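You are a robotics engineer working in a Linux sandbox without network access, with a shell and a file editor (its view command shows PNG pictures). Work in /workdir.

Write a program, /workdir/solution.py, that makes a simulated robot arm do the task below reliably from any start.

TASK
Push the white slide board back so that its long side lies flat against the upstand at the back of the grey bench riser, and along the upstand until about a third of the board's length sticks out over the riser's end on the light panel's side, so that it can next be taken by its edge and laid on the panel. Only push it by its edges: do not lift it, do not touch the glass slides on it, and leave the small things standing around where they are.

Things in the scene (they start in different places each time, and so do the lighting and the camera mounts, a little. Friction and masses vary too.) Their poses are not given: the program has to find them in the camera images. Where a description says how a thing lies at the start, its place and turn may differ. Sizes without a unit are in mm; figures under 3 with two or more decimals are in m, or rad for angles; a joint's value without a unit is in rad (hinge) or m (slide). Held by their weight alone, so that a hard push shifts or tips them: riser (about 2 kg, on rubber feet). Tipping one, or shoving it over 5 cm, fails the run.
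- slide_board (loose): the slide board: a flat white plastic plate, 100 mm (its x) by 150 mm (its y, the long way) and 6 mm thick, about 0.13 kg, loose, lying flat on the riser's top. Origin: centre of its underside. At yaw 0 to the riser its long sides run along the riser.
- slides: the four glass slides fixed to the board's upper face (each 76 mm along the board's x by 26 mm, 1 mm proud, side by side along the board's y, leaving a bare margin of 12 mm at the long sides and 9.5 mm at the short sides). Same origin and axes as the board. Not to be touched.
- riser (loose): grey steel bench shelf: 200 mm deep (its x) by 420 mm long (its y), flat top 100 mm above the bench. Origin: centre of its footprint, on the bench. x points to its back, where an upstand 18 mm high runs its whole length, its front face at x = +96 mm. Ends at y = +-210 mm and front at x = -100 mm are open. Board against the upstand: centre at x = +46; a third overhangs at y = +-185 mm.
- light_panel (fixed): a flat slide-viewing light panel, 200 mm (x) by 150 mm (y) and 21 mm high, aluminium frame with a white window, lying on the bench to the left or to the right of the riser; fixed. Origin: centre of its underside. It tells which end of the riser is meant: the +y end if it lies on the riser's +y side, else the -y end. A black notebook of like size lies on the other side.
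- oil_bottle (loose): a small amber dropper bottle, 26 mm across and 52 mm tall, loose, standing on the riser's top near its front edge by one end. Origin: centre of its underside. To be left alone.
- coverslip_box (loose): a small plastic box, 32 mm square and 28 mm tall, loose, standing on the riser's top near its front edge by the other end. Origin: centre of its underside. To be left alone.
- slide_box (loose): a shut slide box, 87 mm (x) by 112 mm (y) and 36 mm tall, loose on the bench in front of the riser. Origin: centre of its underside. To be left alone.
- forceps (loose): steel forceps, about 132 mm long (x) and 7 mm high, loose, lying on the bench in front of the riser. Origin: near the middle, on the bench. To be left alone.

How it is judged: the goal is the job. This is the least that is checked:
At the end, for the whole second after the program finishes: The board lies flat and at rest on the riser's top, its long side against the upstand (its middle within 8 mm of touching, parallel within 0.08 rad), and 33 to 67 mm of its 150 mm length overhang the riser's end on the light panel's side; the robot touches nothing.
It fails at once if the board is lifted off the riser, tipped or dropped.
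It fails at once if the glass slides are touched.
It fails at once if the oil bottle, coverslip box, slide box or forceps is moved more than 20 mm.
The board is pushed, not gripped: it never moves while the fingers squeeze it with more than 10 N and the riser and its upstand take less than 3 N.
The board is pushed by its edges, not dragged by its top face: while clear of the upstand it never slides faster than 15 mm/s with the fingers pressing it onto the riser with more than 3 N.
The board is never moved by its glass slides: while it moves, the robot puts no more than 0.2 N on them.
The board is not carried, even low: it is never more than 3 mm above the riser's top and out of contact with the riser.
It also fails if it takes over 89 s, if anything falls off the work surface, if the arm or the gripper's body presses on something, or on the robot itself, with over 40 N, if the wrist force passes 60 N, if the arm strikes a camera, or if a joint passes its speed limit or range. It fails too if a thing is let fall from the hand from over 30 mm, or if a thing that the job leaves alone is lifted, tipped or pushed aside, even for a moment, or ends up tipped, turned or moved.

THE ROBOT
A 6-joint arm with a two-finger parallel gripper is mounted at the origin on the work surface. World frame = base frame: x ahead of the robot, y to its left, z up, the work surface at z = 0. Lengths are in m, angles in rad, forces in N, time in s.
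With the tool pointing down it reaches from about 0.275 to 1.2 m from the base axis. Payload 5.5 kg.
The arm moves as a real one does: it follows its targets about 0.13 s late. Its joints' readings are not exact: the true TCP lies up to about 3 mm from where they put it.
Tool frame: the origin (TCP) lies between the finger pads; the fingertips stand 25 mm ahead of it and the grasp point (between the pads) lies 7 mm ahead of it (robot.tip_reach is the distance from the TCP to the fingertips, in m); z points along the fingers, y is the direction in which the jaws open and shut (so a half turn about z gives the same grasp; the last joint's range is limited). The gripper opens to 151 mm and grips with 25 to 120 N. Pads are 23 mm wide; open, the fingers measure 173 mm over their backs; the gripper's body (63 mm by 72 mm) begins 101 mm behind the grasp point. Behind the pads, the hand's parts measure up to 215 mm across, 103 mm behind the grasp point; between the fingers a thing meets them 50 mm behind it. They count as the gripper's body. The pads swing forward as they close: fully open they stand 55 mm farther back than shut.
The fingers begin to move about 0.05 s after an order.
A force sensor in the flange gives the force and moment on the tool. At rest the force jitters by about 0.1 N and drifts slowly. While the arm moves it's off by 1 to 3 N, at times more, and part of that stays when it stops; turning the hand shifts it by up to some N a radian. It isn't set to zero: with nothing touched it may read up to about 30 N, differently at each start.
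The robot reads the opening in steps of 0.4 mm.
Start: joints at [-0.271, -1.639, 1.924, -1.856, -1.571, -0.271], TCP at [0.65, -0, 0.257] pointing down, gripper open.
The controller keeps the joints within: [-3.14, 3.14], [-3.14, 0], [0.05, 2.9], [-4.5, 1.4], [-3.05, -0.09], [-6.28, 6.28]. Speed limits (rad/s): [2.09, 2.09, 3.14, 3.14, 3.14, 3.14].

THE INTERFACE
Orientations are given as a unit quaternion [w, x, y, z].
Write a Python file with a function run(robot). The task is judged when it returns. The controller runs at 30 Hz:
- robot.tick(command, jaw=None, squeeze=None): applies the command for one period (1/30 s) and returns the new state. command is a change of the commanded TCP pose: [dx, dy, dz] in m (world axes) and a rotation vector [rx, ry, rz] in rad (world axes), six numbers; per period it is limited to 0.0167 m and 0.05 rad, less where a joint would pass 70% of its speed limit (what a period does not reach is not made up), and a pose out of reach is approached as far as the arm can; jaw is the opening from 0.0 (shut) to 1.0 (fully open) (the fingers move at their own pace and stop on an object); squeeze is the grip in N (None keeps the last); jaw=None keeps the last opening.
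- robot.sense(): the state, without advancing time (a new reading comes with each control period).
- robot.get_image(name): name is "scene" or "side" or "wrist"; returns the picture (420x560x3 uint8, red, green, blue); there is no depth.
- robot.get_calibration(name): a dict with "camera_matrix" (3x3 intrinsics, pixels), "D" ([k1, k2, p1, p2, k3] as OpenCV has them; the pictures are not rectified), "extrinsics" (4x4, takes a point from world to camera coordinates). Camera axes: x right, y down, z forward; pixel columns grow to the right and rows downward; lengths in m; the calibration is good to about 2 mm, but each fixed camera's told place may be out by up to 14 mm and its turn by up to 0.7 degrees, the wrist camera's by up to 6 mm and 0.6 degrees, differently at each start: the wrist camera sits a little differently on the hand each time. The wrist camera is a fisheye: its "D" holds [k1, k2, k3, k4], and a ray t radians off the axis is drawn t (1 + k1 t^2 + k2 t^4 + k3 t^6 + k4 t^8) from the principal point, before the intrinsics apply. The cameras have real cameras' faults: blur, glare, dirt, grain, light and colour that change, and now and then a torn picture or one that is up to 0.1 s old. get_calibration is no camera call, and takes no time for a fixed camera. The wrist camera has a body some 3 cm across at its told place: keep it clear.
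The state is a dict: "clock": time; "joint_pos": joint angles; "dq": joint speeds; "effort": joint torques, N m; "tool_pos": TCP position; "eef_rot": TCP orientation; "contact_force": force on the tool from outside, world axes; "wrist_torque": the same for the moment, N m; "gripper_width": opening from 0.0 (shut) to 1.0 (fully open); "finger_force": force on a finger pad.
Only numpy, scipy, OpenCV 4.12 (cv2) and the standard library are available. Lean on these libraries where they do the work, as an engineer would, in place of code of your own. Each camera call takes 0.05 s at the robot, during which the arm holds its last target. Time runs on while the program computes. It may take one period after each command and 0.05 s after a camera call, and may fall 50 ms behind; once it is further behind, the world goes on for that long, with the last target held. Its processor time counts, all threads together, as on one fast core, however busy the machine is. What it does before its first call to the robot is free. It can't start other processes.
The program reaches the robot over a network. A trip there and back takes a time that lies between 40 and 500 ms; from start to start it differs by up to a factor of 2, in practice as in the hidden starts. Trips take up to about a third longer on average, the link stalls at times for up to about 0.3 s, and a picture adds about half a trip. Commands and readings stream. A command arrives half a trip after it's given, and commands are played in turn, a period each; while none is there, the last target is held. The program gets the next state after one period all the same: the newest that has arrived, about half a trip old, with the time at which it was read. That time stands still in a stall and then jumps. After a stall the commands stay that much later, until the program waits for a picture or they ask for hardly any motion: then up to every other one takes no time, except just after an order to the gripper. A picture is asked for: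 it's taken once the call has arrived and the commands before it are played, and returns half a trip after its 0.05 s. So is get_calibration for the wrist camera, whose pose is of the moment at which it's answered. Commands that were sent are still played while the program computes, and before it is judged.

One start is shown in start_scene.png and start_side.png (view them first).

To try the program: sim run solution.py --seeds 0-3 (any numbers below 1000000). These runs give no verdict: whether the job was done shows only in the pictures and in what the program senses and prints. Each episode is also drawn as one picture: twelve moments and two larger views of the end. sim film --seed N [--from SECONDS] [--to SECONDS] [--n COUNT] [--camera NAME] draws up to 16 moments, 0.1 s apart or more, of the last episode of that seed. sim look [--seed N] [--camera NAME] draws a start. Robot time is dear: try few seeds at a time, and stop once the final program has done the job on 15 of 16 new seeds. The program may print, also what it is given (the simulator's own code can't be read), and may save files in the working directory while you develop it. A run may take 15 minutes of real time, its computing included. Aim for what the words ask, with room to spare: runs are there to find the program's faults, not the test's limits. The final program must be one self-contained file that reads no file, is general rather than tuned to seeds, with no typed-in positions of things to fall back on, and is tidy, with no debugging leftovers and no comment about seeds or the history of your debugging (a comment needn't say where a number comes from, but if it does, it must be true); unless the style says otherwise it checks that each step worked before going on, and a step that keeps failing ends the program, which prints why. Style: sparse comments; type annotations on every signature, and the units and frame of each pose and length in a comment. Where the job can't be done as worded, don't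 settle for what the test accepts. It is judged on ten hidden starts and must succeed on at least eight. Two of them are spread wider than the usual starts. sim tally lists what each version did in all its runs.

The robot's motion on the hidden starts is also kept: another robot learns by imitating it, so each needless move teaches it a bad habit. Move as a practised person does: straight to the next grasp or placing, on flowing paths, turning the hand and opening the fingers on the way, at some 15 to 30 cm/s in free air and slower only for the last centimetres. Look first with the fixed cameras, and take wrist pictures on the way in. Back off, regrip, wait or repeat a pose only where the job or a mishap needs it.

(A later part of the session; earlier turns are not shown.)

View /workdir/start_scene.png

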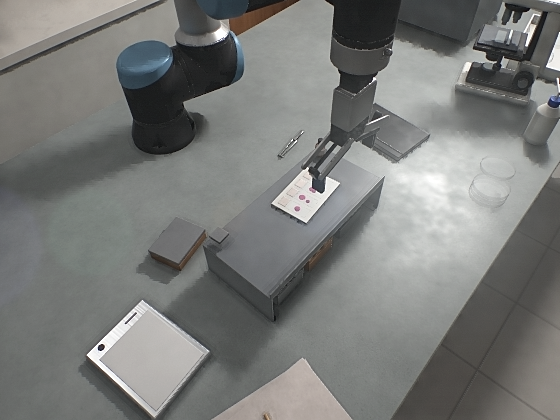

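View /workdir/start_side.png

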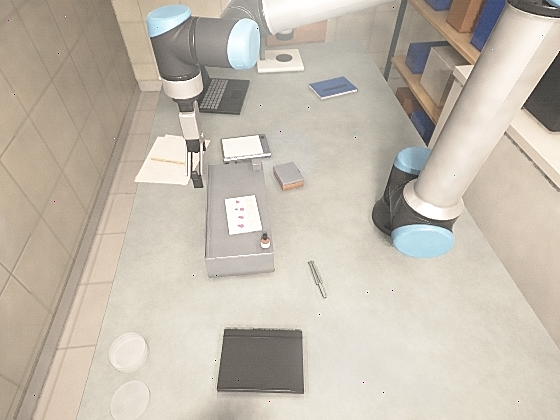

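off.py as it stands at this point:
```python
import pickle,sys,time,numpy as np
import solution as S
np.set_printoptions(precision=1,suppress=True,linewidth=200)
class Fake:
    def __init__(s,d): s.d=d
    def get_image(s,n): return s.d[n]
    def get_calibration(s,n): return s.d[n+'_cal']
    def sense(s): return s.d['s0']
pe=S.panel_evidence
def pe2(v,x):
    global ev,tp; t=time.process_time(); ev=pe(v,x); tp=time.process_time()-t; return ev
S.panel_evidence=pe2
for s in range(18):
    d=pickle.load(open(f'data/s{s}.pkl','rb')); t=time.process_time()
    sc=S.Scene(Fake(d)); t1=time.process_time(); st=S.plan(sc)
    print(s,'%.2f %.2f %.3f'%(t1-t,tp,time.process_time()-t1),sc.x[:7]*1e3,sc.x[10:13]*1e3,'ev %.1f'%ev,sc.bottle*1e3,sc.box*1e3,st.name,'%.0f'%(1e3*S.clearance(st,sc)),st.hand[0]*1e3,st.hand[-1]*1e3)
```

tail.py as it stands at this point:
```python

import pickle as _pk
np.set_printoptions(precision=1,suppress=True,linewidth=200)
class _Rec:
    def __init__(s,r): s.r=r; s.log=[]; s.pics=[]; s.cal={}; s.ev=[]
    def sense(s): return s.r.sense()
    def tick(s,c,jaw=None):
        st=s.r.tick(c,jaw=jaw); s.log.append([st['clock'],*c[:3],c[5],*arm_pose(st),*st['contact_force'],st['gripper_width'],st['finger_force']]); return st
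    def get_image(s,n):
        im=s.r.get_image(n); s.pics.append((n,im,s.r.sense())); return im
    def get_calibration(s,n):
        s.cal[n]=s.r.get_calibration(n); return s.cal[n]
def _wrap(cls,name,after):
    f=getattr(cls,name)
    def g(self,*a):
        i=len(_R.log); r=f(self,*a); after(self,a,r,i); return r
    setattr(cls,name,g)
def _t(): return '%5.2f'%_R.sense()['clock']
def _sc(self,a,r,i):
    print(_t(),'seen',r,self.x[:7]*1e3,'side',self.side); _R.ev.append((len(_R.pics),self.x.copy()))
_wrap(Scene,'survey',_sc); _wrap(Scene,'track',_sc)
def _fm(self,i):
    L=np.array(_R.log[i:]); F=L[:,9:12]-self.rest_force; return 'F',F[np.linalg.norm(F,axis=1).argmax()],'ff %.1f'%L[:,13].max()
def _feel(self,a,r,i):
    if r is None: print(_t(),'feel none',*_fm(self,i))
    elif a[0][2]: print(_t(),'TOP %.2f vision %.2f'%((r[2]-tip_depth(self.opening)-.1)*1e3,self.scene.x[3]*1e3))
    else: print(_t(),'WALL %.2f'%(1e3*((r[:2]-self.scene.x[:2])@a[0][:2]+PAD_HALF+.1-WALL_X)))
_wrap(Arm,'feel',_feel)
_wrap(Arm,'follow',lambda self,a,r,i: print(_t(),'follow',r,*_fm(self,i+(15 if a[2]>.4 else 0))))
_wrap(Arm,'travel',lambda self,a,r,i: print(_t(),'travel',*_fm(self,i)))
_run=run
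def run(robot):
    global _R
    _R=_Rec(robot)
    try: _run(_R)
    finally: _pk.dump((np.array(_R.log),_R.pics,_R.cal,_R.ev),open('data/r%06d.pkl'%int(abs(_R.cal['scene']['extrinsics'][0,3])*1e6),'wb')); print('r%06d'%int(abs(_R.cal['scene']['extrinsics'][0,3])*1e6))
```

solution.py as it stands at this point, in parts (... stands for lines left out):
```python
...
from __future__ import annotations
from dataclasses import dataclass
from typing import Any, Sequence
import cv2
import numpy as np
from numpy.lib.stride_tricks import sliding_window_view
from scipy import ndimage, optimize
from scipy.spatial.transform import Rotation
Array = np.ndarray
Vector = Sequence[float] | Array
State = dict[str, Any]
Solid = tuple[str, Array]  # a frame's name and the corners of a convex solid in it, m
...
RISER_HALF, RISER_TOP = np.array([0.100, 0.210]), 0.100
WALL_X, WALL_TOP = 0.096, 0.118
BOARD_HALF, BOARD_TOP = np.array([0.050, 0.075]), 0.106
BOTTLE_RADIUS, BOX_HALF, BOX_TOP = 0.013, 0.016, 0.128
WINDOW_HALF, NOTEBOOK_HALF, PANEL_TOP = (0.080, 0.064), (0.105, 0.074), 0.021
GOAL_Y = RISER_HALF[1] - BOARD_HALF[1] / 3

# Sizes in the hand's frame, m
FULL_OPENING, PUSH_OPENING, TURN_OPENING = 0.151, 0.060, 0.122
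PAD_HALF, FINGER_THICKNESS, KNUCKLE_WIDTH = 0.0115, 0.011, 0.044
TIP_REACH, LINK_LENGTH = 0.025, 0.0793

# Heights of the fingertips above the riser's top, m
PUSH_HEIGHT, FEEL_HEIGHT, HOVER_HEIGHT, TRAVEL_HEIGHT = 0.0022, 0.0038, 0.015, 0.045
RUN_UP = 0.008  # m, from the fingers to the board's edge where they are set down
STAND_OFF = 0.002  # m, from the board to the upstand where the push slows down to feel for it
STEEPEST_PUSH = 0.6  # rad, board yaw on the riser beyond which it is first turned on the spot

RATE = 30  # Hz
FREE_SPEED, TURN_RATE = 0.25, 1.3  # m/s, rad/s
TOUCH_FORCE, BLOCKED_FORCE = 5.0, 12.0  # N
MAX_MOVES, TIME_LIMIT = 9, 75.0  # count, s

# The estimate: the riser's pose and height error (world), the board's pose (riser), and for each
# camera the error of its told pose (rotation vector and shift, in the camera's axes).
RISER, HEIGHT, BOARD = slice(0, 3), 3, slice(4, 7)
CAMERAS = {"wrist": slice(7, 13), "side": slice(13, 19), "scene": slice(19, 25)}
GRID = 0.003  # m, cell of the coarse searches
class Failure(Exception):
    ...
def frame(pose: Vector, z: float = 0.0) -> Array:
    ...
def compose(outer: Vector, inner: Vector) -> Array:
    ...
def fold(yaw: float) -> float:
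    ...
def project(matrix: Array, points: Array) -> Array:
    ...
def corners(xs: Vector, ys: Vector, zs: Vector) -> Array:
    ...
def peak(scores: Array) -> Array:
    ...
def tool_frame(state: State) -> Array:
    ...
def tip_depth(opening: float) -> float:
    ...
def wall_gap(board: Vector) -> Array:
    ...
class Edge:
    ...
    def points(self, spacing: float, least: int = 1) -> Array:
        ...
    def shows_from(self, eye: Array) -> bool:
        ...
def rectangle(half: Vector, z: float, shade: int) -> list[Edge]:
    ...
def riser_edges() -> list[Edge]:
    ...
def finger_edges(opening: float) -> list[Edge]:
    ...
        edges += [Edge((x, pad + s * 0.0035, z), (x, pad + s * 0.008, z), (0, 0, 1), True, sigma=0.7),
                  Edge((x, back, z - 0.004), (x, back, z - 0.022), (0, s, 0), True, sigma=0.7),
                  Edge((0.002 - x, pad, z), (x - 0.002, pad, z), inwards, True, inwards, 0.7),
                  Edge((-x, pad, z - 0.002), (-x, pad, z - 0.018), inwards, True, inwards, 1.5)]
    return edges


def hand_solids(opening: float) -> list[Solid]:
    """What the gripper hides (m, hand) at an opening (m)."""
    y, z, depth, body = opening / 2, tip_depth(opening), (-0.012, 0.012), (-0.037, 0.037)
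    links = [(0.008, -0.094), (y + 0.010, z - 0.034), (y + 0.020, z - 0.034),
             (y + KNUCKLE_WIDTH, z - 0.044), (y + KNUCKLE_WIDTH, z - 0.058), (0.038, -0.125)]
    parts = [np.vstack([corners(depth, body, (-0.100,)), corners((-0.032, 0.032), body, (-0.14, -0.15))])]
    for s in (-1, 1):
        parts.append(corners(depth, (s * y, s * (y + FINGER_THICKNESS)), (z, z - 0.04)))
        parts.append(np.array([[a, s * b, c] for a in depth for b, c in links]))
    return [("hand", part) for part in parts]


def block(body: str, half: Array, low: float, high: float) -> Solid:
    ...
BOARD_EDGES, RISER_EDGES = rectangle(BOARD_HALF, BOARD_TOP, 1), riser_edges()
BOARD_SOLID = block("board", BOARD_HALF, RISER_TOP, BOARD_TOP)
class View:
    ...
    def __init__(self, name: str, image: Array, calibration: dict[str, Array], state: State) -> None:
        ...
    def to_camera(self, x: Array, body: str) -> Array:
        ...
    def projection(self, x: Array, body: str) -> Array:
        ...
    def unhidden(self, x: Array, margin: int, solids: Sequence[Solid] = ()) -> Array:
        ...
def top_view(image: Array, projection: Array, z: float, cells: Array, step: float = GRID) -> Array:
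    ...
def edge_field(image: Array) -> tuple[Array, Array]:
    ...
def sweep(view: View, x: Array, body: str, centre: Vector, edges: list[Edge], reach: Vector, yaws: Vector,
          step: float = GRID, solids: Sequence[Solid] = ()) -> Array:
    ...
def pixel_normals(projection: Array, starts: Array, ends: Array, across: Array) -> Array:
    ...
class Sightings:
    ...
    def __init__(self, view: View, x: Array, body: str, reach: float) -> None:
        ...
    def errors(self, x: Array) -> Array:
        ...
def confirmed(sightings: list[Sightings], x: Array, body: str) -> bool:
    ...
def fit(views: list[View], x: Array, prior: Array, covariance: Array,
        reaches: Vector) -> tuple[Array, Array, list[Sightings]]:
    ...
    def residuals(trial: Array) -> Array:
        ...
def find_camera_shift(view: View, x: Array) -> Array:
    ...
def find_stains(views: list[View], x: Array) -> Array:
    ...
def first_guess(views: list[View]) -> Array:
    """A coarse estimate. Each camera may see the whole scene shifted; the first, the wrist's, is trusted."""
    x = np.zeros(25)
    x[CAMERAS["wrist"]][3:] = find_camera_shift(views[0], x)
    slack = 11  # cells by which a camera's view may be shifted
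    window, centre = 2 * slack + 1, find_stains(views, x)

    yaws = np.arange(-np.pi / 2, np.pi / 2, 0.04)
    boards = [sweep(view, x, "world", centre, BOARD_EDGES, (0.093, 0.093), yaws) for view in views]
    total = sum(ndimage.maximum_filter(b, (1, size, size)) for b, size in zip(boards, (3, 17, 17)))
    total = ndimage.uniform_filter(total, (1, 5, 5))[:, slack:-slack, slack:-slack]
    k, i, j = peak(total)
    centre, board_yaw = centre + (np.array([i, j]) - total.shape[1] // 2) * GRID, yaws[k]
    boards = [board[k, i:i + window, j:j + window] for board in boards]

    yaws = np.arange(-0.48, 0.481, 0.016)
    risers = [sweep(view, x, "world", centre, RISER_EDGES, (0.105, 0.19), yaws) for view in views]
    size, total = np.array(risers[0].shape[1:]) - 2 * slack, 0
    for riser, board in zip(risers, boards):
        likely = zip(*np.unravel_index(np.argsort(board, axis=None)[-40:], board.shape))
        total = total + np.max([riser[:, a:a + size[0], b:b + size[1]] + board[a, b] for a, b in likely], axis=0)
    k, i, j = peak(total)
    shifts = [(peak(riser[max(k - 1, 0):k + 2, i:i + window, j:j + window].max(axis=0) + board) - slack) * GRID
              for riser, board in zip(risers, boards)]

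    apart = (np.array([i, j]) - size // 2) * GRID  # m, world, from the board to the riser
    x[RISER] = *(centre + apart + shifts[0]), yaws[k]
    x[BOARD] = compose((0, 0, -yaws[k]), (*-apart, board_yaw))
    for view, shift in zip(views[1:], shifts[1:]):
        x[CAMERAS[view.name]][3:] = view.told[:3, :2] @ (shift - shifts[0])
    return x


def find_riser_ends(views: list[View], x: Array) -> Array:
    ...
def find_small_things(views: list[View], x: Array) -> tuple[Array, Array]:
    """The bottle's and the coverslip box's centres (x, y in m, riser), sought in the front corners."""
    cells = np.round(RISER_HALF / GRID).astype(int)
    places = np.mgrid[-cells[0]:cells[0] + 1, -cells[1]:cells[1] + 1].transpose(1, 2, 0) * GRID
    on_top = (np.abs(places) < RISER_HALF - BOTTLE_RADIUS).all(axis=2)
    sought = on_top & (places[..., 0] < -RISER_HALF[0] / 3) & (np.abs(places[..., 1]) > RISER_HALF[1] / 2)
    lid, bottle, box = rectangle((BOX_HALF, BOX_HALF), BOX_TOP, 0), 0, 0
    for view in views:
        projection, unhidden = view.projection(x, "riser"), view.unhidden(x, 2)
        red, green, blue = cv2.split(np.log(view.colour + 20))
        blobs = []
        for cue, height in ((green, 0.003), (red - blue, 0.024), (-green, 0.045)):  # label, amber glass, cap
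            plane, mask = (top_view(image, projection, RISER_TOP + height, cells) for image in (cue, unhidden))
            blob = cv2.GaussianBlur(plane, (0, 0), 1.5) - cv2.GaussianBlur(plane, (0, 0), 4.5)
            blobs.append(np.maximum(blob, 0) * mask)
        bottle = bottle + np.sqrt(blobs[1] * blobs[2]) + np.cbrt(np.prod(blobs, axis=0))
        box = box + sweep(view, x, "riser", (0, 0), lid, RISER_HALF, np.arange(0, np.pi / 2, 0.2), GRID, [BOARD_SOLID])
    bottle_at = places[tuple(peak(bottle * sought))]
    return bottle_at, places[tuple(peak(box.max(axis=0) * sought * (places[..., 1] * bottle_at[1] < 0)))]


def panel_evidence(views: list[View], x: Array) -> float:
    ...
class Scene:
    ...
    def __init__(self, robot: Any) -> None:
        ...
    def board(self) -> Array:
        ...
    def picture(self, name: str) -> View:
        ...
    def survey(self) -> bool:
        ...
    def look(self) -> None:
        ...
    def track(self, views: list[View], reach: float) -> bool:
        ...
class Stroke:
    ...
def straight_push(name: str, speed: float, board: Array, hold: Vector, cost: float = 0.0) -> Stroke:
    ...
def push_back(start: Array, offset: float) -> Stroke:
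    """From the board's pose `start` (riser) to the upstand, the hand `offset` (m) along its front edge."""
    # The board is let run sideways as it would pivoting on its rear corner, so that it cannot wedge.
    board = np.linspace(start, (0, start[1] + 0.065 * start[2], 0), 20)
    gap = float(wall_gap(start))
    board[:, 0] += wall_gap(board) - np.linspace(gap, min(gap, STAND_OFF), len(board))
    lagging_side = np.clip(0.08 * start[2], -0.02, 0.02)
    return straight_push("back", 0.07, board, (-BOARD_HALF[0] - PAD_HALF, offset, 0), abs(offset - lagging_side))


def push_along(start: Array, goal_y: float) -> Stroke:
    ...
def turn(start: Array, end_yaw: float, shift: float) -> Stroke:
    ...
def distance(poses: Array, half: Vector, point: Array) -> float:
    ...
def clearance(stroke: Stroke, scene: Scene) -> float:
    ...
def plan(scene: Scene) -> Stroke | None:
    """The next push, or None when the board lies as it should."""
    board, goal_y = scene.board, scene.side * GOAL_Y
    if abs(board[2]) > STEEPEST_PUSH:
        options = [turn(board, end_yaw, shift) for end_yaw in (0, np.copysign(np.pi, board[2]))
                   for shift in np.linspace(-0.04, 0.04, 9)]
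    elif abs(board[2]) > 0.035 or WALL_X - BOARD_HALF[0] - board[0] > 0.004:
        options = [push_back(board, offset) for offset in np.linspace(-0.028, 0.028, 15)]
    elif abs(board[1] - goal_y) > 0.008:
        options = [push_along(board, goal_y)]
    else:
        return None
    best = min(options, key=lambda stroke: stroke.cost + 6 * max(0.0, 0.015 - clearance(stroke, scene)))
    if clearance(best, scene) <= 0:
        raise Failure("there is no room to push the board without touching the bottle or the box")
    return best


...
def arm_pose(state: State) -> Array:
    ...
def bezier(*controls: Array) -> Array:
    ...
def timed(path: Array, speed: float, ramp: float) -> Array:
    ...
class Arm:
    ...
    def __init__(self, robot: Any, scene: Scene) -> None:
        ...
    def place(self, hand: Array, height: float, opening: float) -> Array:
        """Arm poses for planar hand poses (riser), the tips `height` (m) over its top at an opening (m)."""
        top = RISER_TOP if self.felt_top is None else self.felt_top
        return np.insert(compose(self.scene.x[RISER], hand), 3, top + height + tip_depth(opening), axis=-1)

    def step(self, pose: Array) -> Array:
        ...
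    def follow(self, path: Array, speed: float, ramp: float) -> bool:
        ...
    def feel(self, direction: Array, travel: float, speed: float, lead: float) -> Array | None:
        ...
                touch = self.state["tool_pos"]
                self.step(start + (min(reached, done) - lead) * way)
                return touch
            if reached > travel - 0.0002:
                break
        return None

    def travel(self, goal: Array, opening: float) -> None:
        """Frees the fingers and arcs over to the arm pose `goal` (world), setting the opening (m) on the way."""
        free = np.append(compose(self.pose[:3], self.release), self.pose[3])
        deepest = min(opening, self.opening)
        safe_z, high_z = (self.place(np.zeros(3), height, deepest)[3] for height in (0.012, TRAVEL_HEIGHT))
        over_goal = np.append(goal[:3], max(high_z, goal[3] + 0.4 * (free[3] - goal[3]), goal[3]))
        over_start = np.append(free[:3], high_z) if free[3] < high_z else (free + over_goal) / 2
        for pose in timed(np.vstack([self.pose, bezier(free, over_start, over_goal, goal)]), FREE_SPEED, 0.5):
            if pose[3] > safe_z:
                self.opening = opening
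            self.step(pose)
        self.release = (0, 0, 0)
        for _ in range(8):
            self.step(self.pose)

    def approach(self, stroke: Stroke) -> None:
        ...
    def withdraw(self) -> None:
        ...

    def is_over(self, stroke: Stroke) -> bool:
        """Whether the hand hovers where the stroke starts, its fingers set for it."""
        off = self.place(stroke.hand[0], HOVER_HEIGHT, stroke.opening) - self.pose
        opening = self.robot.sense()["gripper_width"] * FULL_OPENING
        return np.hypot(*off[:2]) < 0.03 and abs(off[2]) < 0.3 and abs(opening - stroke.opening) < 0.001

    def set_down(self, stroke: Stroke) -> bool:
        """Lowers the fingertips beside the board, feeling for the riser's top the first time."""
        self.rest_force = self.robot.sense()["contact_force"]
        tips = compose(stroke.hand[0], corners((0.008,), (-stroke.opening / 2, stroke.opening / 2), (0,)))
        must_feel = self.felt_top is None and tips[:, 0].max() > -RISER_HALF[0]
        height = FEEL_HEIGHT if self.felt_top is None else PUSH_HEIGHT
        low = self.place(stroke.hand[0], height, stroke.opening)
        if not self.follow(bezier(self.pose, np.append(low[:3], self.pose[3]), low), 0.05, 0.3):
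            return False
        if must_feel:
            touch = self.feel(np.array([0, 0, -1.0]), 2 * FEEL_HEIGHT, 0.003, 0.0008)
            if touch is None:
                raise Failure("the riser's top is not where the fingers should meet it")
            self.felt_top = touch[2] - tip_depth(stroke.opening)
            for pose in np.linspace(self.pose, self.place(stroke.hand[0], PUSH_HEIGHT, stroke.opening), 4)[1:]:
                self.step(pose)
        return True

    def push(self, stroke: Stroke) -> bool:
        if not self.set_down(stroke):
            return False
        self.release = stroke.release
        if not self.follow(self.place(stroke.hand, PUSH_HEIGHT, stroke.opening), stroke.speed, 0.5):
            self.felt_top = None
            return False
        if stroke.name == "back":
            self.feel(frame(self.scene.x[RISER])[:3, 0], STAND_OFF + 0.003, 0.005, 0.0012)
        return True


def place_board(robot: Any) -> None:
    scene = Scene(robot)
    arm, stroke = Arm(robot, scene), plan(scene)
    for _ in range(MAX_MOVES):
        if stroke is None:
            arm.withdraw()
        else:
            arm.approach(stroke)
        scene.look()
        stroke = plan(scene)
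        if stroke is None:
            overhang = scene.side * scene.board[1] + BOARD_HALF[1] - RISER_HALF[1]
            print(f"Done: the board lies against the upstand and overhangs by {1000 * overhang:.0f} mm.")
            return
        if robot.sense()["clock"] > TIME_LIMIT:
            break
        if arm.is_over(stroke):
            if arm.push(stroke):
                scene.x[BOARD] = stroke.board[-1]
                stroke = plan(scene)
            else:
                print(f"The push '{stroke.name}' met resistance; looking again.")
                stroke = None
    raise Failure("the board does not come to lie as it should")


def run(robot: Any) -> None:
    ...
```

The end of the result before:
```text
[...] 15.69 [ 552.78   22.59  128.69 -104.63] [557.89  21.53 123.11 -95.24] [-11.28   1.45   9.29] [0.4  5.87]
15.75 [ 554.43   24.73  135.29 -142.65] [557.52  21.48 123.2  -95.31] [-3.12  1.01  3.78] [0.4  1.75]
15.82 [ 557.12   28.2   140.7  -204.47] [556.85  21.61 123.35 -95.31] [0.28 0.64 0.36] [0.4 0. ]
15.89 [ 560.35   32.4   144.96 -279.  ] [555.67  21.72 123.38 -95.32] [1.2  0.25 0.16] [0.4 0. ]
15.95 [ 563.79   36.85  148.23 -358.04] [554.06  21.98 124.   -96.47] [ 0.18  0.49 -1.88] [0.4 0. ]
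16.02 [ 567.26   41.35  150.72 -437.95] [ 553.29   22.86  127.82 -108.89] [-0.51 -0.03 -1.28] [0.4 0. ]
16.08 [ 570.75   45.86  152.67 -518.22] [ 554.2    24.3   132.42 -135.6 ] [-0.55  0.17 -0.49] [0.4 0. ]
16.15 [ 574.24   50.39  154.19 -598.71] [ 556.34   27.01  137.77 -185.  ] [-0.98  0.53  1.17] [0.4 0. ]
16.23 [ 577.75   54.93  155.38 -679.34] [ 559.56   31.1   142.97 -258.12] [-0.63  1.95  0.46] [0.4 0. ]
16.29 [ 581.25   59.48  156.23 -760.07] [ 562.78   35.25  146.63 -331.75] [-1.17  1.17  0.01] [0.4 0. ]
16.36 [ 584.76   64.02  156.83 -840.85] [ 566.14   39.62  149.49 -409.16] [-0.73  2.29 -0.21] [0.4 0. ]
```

```bash
cd /workdir; cat > rep.py <<'E'
import pickle,sys,numpy as np,glob
import solution as S
np.set_printoptions(precision=2,suppress=True,linewidth=200)
class Replay:
    def __init__(s,f): s.L,s.pics,s.cal,s.ev=pickle.load(open(f,'rb')); s.i=0; s.st=s.pics[0][2]
    def get_image(s,n):
        nn,im,s.st=s.pics[s.i]; s.i+=1; assert nn==n; return im
    def get_calibration(s,n): return s.cal[n]
    def sense(s): return s.st
def replay(f):
    r=Replay(f); sc=S.Scene(r); out=[sc.x.copy()]
    for n,x in r.ev[1:]:
        if n!=r.i+1: break
        sc.x[S.BOARD]=x[S.BOARD]; v=sc.picture('wrist'); sc.track([v],.03); out.append(sc.x.copy())
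    return r,sc,out
E
cat > t9.py <<'E'
from rep import *
from solution import Edge,PAD_HALF,tip_depth
def mk(dp,db,dx):
  def finger_edges(opening):
    x, z, edges = PAD_HALF+dx, tip_depth(opening), []
    for s in (-1, 1):
        pad, back, inwards = s * (opening / 2+dp), s * (opening / 2 + db), (0, -s, 0)
        edges += [Edge((x, pad + s * 0.0035, z), (x, pad + s * 0.008, z), (0, 0, 1), True, sigma=0.7),
                  Edge((x, back, z - 0.004), (x, back, z - 0.022), (0, s, 0), True, sigma=0.7),
                  Edge((0.002 - x, pad, z), (x - 0.002, pad, z), inwards, True, inwards, 0.7),
                  Edge((-x, pad, z - 0.002), (-x, pad, z - 0.018), inwards, True, inwards, 1.5)]
    return edges
  return finger_edges
for p in ((0,.0093,0),(.0006,.0100,0),(.0009,.0103,0),(.001,.0103,-.0004)):
    S.finger_edges=mk(*p); print(p)
    for f,t in (('r336874',1.68),('r312223',1.52),('r273482',2.04)):
        r,sc,o=replay(f'data/{f}.pkl'); print(t,np.array(o)[:,3]*1e3,'mz',np.array(o)[:,12]*1e3,'x',np.array(o)[:,0]*1e3)
E
OMP_NUM_THREADS=1 python3 t9.py
```

```text
(0, 0.0093, 0)
1.68 [ 0.39 -0.28 -1.31 -1.37] mz [-0.26 -0.44 -0.32 -0.39] x [546.88 547.59 548.35 547.88]
1.52 [-0.29 -0.81 -1.1  -1.26] mz [-4.22 -4.22 -4.28 -4.33] x [485.55 486.   485.61 486.22]
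2.04 [-0.65 -0.31 -0.78 -1.43 -1.63] mz [2.03 2.11 2.13 2.2  2.16] x [574.39 575.11 575.   575.9  575.04]
(0.0006, 0.01, 0)
1.68 [1.63 1.18 0.12 0.06] mz [1.23 1.16 1.29 1.25] x [547.65 548.43 548.4  547.89]
1.52 [0.87 0.5  0.45 0.39] mz [-2.73 -2.72 -2.64 -2.62] x [486.23 486.6  485.64 486.13]
2.04 [ 0.6   1.17  0.82  0.19 -0.06] mz [3.54 3.77 3.9  3.94 3.92] x [575.09 575.76 575.78 575.8  574.95]
(0.0009, 0.0103, 0)
1.68 [2.22 1.86 0.97 0.81] mz [1.94 1.92 2.01 2.01] x [548.   548.77 548.6  547.97]
1.52 [1.4  1.16 1.19 1.2 ] mz [-2.02 -1.98 -1.85 -1.78] x [486.55 486.92 485.69 486.12]
2.04 [1.2  1.86 1.55 0.9  0.7 ] mz [4.26 4.54 4.7  4.76 4.74] x [575.42 576.05 576.11 575.71 574.88]
(0.001, 0.0103, -0.0004)
1.68 [2.37 2.02 0.97 0.94] mz [1.97 1.94 2.09 2.09] x [547.67 548.45 548.34 547.89]
1.52 [1.54 1.32 1.37 1.39] mz [-1.98 -1.95 -1.82 -1.74] x [486.23 486.61 485.67 486.11]
2.04 [1.36 2.04 1.73 1.1  0.88] mz [4.28 4.59 4.75 4.81 4.79] x [575.05 575.75 575.79 575.73 574.97]
```

```bash
cd /workdir; cat > t9.py <<'E'
from rep import *
from solution import Edge,PAD_HALF,tip_depth
def mk(dp,db,xf):
  def finger_edges(opening):
    x, z, edges = PAD_HALF, tip_depth(opening), []
    for s in (-1, 1):
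        pad, back, inwards = s * (opening / 2+dp), s * (opening / 2 + db), (0, -s, 0)
        edges += [Edge((xf, pad + s * 0.0035, z), (xf, pad + s * 0.008, z), (0, 0, 1), True, sigma=0.7),
                  Edge((xf, back, z - 0.004), (xf, back, z - 0.022), (0, s, 0), True, sigma=0.7),
                  Edge((0.002 - x, pad, z), (x - 0.002, pad, z), inwards, True, inwards, 0.7),
                  Edge((-x, pad, z - 0.002), (-x, pad, z - 0.018), inwards, True, inwards, 1.5)]
    return edges
  return finger_edges
for p in ((.0009,.0103,.0115),(.0009,.0105,.0105),(.0008,.0107,.0100),(.0005,.011,.0100)):
    S.finger_edges=mk(*p); print(p)
    for f,t,k in (('r336874',1.68,1),('r312223',1.52,1),('r273482',2.04,2)):
        r,sc,o=replay(f'data/{f}.pkl'); L=r.L; x=o[k]
        t0=r.pics[r.ev[k+1][0]-1][2]['clock']
        i=np.where((L[:,0]<t0)&(L[:,13]>3))[0][-1]
        while L[i,13]>.5:i-=1
        w=(L[i,5:7]-x[:2])@[np.cos(x[2]),np.sin(x[2])]+.1115-.096
        print(t,np.array(o)[:,3]*1e3,'mount',x[7:13]*1e3,'wall %.2f'%(w*1e3),'bx',np.array(o)[-2:,4]*1e3)
E
OMP_NUM_THREADS=1 python3 t9.py
```

```text
(0.0009, 0.0103, 0.0115)
1.68 [2.22 1.86 0.97 0.81] mount [ 1.29  9.91  4.18 -1.28  4.3   1.92] wall -1.76 bx [46.1 46.2]
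1.52 [1.4  1.16 1.19 1.2 ] mount [-2.65  0.03 -2.42 -0.5   0.05 -1.98] wall -0.82 bx [46.92 46.86]
2.04 [1.2  1.86 1.55 0.9  0.7 ] mount [-2.94 -0.93 -6.02 -0.35 -2.71  4.7 ] wall -1.18 bx [46.74 46.69]
(0.0009, 0.0105, 0.0105)
1.68 [2.42 2.04 1.09 1.12] mount [ 1.8   8.47  4.21 -0.98  3.57  1.86] wall -0.90 bx [46.42 46.34]
1.52 [1.36 1.26 1.41 1.47] mount [-1.82  1.   -2.61 -0.76 -0.66 -2.18] wall 0.08 bx [46.94 46.86]
2.04 [1.36 2.11 1.79 1.17 1.  ] mount [-2.79 -0.7  -6.13 -0.43 -3.54  4.61] wall -0.32 bx [46.69 46.79]
(0.0008, 0.0107, 0.01)
1.68 [2.43 2.04 1.16 1.23] mount [ 2.2   8.54  3.88 -1.03  3.26  1.73] wall -0.45 bx [46.42 46.33]
1.52 [1.35 1.2  1.35 1.44] mount [-0.96  0.52 -2.71 -0.7  -0.89 -2.36] wall 0.54 bx [46.93 46.85]
2.04 [1.35 2.14 1.81 1.23 1.1 ] mount [-2.46 -0.67 -6.3  -0.46 -3.88  4.49] wall 0.12 bx [46.71 46.79]
(0.0005, 0.011, 0.01)
1.68 [1.9  1.47 0.69 0.86] mount [ 2.68  8.15  2.11 -0.95  3.43  1.19] wall -0.25 bx [46.46 46.35]
1.52 [1.12 0.8  0.87 0.98] mount [ 0.37  0.13 -3.86 -0.68 -0.53 -2.73] wall 0.57 bx [46.91 46.84]
2.04 [0.87 1.61 1.27 0.85 0.79] mount [-1.98 -0.78 -7.14 -0.39 -3.75  3.94] wall 0.30 bx [46.75 46.8 ]
```

```bash
cd /workdir; python3 - <<'E'
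s=open('solution.py').read()
def R(a,b):
    global s
    assert s.count(a)==1,(s.count(a),a); s=s.replace(a,b)
a=s.index("    x, z, edges = PAD_HALF, tip_depth(opening), []");b=s.index("def hand_solids")
s=s[:a]+'''    x, face, z, edges = PAD_HALF, 0.010, tip_depth(opening), []
    for s in (-1, 1):
        pad, back, inwards = s * (opening / 2 + 0.0008), s * (opening / 2 + 0.0107), (0, -s, 0)
        edges += [Edge((face, pad + s * 0.0035, z), (face, pad + s * 0.008, z), (0, 0, 1), True, sigma=0.7),
                  Edge((face, back, z - 0.004), (face, back, z - 0.022), (0, s, 0), True, sigma=0.7),
                  Edge((0.002 - x, pad, z), (x - 0.002, pad, z), inwards, True, inwards, 0.7),
                  Edge((-x, pad, z - 0.002), (-x, pad, z - 0.018), inwards, True, inwards, 1.5)]
    return edges


'''+s[b:]
R("PUSH_HEIGHT, FEEL_HEIGHT, HOVER_HEIGHT, TRAVEL_HEIGHT = 0.0022, 0.0038, 0.015, 0.045","FEEL_HEIGHT, PUSH_HEIGHT, HOVER_HEIGHT, TRAVEL_HEIGHT = 0.0016, 0.0023, 0.015, 0.045")
R("STAND_OFF = 0.002  # m, from the board to the upstand where the push slows down to feel for it\n","")
R("TOUCH_FORCE, BLOCKED_FORCE = 5.0, 12.0  # N\n","""FEEL_SPEED, FEEL_LEAD, FEEL_TRAVEL = 0.004, 0.0008, 0.006  # m/s, m, m, down the world's z
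TOUCH_FORCES, BLOCKED_FORCES = (0.6, 6.0), (4.0, 20.0)  # N, on a finger pad and at the wrist
""")
R("""    gap = float(wall_gap(start))
    board[:, 0] += wall_gap(board) - np.linspace(gap, min(gap, STAND_OFF), len(board))
""","""    board[:, 0] += wall_gap(board) - np.linspace(wall_gap(start), 0, len(board))
""")
R("(0.105, 0.19), yaws)","(0.115, 0.19), yaws)")
R("if clearance(best, scene) <= 0:","if clearance(best, scene) < -GRID:")
R("top = RISER_TOP if self.felt_top","top = RISER_TOP + self.scene.x[HEIGHT] if self.felt_top")
a=s.index("    def step(");b=s.index("    def travel(")
s=s[:a]+'''    def step(self, pose: Array) -> None:
        """Commands an arm pose (world) for one period."""
        dx, dy, turn_by, dz = pose - self.pose
        self.state = self.robot.tick([dx, dy, dz, 0, 0, turn_by], jaw=min(self.opening / FULL_OPENING, 1.0))
        self.pose = pose

    def settle(self, duration: float) -> None:
        """Lets the arm, which follows late, arrive for `duration` (s)."""
        for _ in range(round(duration * RATE)):
            self.step(self.pose)

    def feels(self, limits: tuple[float, float]) -> bool:
        """Whether the force on a finger pad or at the wrist is over its limit (N)."""
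        wrist = np.linalg.norm(self.state["contact_force"] - self.rest_force)
        return self.state["finger_force"] > limits[0] or wrist > limits[1]

    def follow(self, path: Array, speed: float, ramp: float) -> bool:
        """Follows arm poses (world) at `speed` (m/s); if something resists, goes back a little and fails."""
        poses = timed(np.vstack([self.pose, path]), speed, ramp)
        for k, pose in enumerate(poses):
            self.step(pose)
            off = (poses[:k + 1] - arm_pose(self.state)) * (1, 1, 0.06, 1)
            reached = int(np.linalg.norm(off, axis=1).argmin())
            # Readings from before the move began may still carry the force of the last touch.
            if reached > 3 and self.feels(BLOCKED_FORCES):
                for earlier in poses[reached - 4:k][::-1]:
                    self.step(earlier)
                return False
        return True

    def feel_top(self) -> bool:
        """Creeps down until the fingertips meet the riser.

        The arm is stiff and its readings late, so the command never leads them by more than FEEL_LEAD.
        """
        start = self.pose[3]  # m, world z
        for _ in range(6 * RATE):
            read = self.state["tool_pos"][2]
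            lowest = max(min(read, start) - FEEL_LEAD, start - FEEL_TRAVEL)
            self.step(np.append(self.pose[:3], np.clip(lowest, self.pose[3] - FEEL_SPEED / RATE, self.pose[3])))
            if self.feels(TOUCH_FORCES):
                self.felt_top = self.state["tool_pos"][2] - tip_depth(self.opening)
                return True
        return False

'''+s[b:]
R("""        for _ in range(8):
            self.step(self.pose)
""","""        self.settle(0.25)
""")
a=s.index("    def set_down(");b=s.index("def place_board")
s=s[:a]+'''    def set_down(self, stroke: Stroke) -> bool:
        """Lowers the fingertips beside the board; the first time they are over the riser, feels for its top."""
        self.rest_force = self.robot.sense()["contact_force"]
        tips = compose(stroke.hand[0], corners((0.008,), (-stroke.opening / 2, stroke.opening / 2), (0,)))
        must_feel = self.felt_top is None and tips[:, 0].max() > -RISER_HALF[0]
        low = self.place(stroke.hand[0], FEEL_HEIGHT if must_feel else PUSH_HEIGHT, stroke.opening)
        if not self.follow(bezier(self.pose, np.append(low[:3], self.pose[3]), low), 0.05, 0.3):
            return False
        if must_feel:
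            if not self.feel_top():
                return False
            for pose in np.linspace(self.pose, self.place(stroke.hand[0], PUSH_HEIGHT, stroke.opening), 3)[1:]:
                self.step(pose)
        return True

    def push(self, stroke: Stroke) -> bool:
        if not self.set_down(stroke):
            return False
        self.release = stroke.release
        if not self.follow(self.place(stroke.hand, PUSH_HEIGHT, stroke.opening), stroke.speed, 0.5):
            self.felt_top = None
            return False
        self.settle(0.1)
        return True


'''+s[b:]
R("""met resistance; looking again""","""did not go as planned; looking again""")
R("""    lid, bottle, box = rectangle((BOX_HALF, BOX_HALF), BOX_TOP, 0), 0, 0
""","""    square, bottle, box = (BOX_HALF, BOX_HALF), 0, 0
    lid = rectangle(square, BOX_TOP, 0) + rectangle(square, RISER_TOP, 0)
""")
open('solution.py','w').write(s)
t=open('tail.py').read()
a=t.index("def _feel");b=t.index("_wrap(Arm,'follow'")
t=t[:a]+"_wrap(Arm,'feel_top',lambda self,a,r,i: print(_t(),'TOP %.2f vision %.2f'%(((self.felt_top or 0)-.1)*1e3,self.scene.x[3]*1e3)))\n"+t[b:]
t=t.replace("'ff %.1f'%L[:,13].max()","'ff %.1f'%L[:,13].max()").replace("'side',self.side)","'side',self.side,self.bottle*1e3,self.box*1e3)").replace("i+(15 if a[2]>.4 else 0)","min(i+(20 if a[2]>.4 else 0),len(_R.log)-1)")
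open('tail.py','w').write(t)
E
OMP_NUM_THREADS=1 python3 off.py | cut -c1-150
```

```text
0 0.85 0.05 0.003 [ 563.8   34.   112.1    1.2   -5.9  -19.7 1361.8] [-4.2  0.7 -0. ] ev -33.7 [ -69. -186.] [-72. 156.] turn 60 [  -5.9  -19.7 -209. 
1 0.81 0.05 0.003 [ 559.5   70.7 -111.7    5.    -3.4   40.4 -126.2] [ 2.5  2.4 -1. ] ev -18.9 [ -75. -183.] [-42. 195.] back 54 [ -73.8   37.2 -126.2
2 0.88 0.05 0.003 [ 546.7    1.5  -94.1    2.4   -2.7   27.4 -178.1] [-0.   3.3  1.8] ev -22.9 [-75. 189.] [ -75. -186.] back 77 [ -73.9   24.  -178.1
3 0.87 0.04 0.002 [485.   30.8  24.5   1.3 -13.4  41.8 290.7] [-0.3 -0.8 -2.4] ev 22.6 [ -69. -183.] [-69. 177.] back 41 [-85.7  41.  290.7] [-15.5  8
4 0.77 0.05 0.003 [ 573.9   42.7  -96.2    1.4   -0.7  -24.  1358.2] [-0.9 -3.4  3.9] ev -26.1 [-63. 177.] [ -66. -186.] turn 62 [  -0.7  -24.  -212.6
5 0.74 0.04 0.003 [ 506.6  -13.1  -48.2    1.5  -27.6  -13.9 -180.7] [ 0.7 -5.3  1.1] ev 13.3 [-78. 186.] [ -78. -183.] back 75 [ -98.8  -17.1 -180.7]
6 0.81 0.05 0.002 [523.1 -61.  -25.    2.5  14.9  15.9 -68.7] [ 0.9  0.4 -4.4] ev 11.9 [ -66. -183.] [-42. 150.] back 37 [-54.8  16.7 -68.7] [-15.5   
7 0.77 0.04 0.003 [503.4 129.3 -58.6   1.9  -7.9  68.8 245.6] [-1.9 -0.3 -1.2] ev 14.9 [-63. 177.] [ -75. -189.] back 15 [-76.2  55.8 245.6] [-15.5  8
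8 0.77 0.04 0.002 [535.6  99.1  75.5   0.9 -13.6 -13.6 388.2] [-1.8  0.5 -0.5] ev -19.2 [ -75. -183.] [-81. 183.] back 76 [-85.5 -21.4 388.2] [-15.5  
9 0.78 0.04 0.002 [484.7  88.7  69.9   1.5   3.   49.8 177.3] [ 2.  -0.6 -1.3] ev -32.4 [ -78. -186.] [-78. 177.] back 42 [-68.3  53.3 177.3] [-15.5  
10 0.80 0.05 0.002 [490.7 -89.5 -80.4   1.1  10.8  72.5  76.8] [-5.   1.3  3.4] ev 14.3 [ -72. -183.] [-72. 189.] back 33 [-59.2  75.2  76.8] [-15.5  
11 0.78 0.05 0.002 [ 578.2  -73.4 -109.5    2.8   -9.1   26.5 -205.7] [0.7 3.3 3.5] ev 21.1 [ -69. -180.] [-66. 183.] back 59 [ -80.4   25.  -205.7] [
12 0.78 0.05 0.003 [ 523.5    2.6  -74.2    1.1    7.   -16.2 -128.3] [-1.3 -2.  -4.5] ev -27.6 [ -69. -186.] [-84. 108.] back 49 [ -63.5  -19.2 -128.
13 0.77 0.04 0.002 [ 629.9   -9.5  -55.8    2.   -11.3   40.8 -214.4] [ 2.4  1.9 -2.6] ev 30.1 [-63. 186.] [ -63. -186.] back 56 [ -82.6   39.9 -214.4
14 0.82 0.06 0.004 [490.9  63.4  92.7   1.4 -11.4 -18.8 181.8] [ 0.8  2.2 -0.5] ev 21.9 [ -78. -180.] [-69. 177.] back 77 [-82.7 -15.6 181.8] [-15.5  
15 0.80 0.05 0.003 [ 506.5  -39.9 -108.3    2.3   -9.3  -24.8 1507.7] [-6.3 -0.9 -4.1] ev 24.8 [-72. 186.] [ -60. -189.] turn 59 [ -9.3 -24.8 -63.1] [
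16 0.79 0.04 0.002 [587.  -38.3 -32.9   2.5  -3.4   7.7 -24.9] [-2.1  3.5 -2.4] ev 26.3 [-75. 186.] [ -63. -183.] back 89 [-72.9   9.4 -24.9] [-15.5  
17 0.77 0.04 0.002 [575.3 -88.4 -27.    1.7  -8.7 -11.4 187.2] [-2.2 -3.2 -4.6] ev 23.0 [ -69. -183.] [-54. 150.] back 63 [-79.9  -8.6 187.2] [-15.5
```

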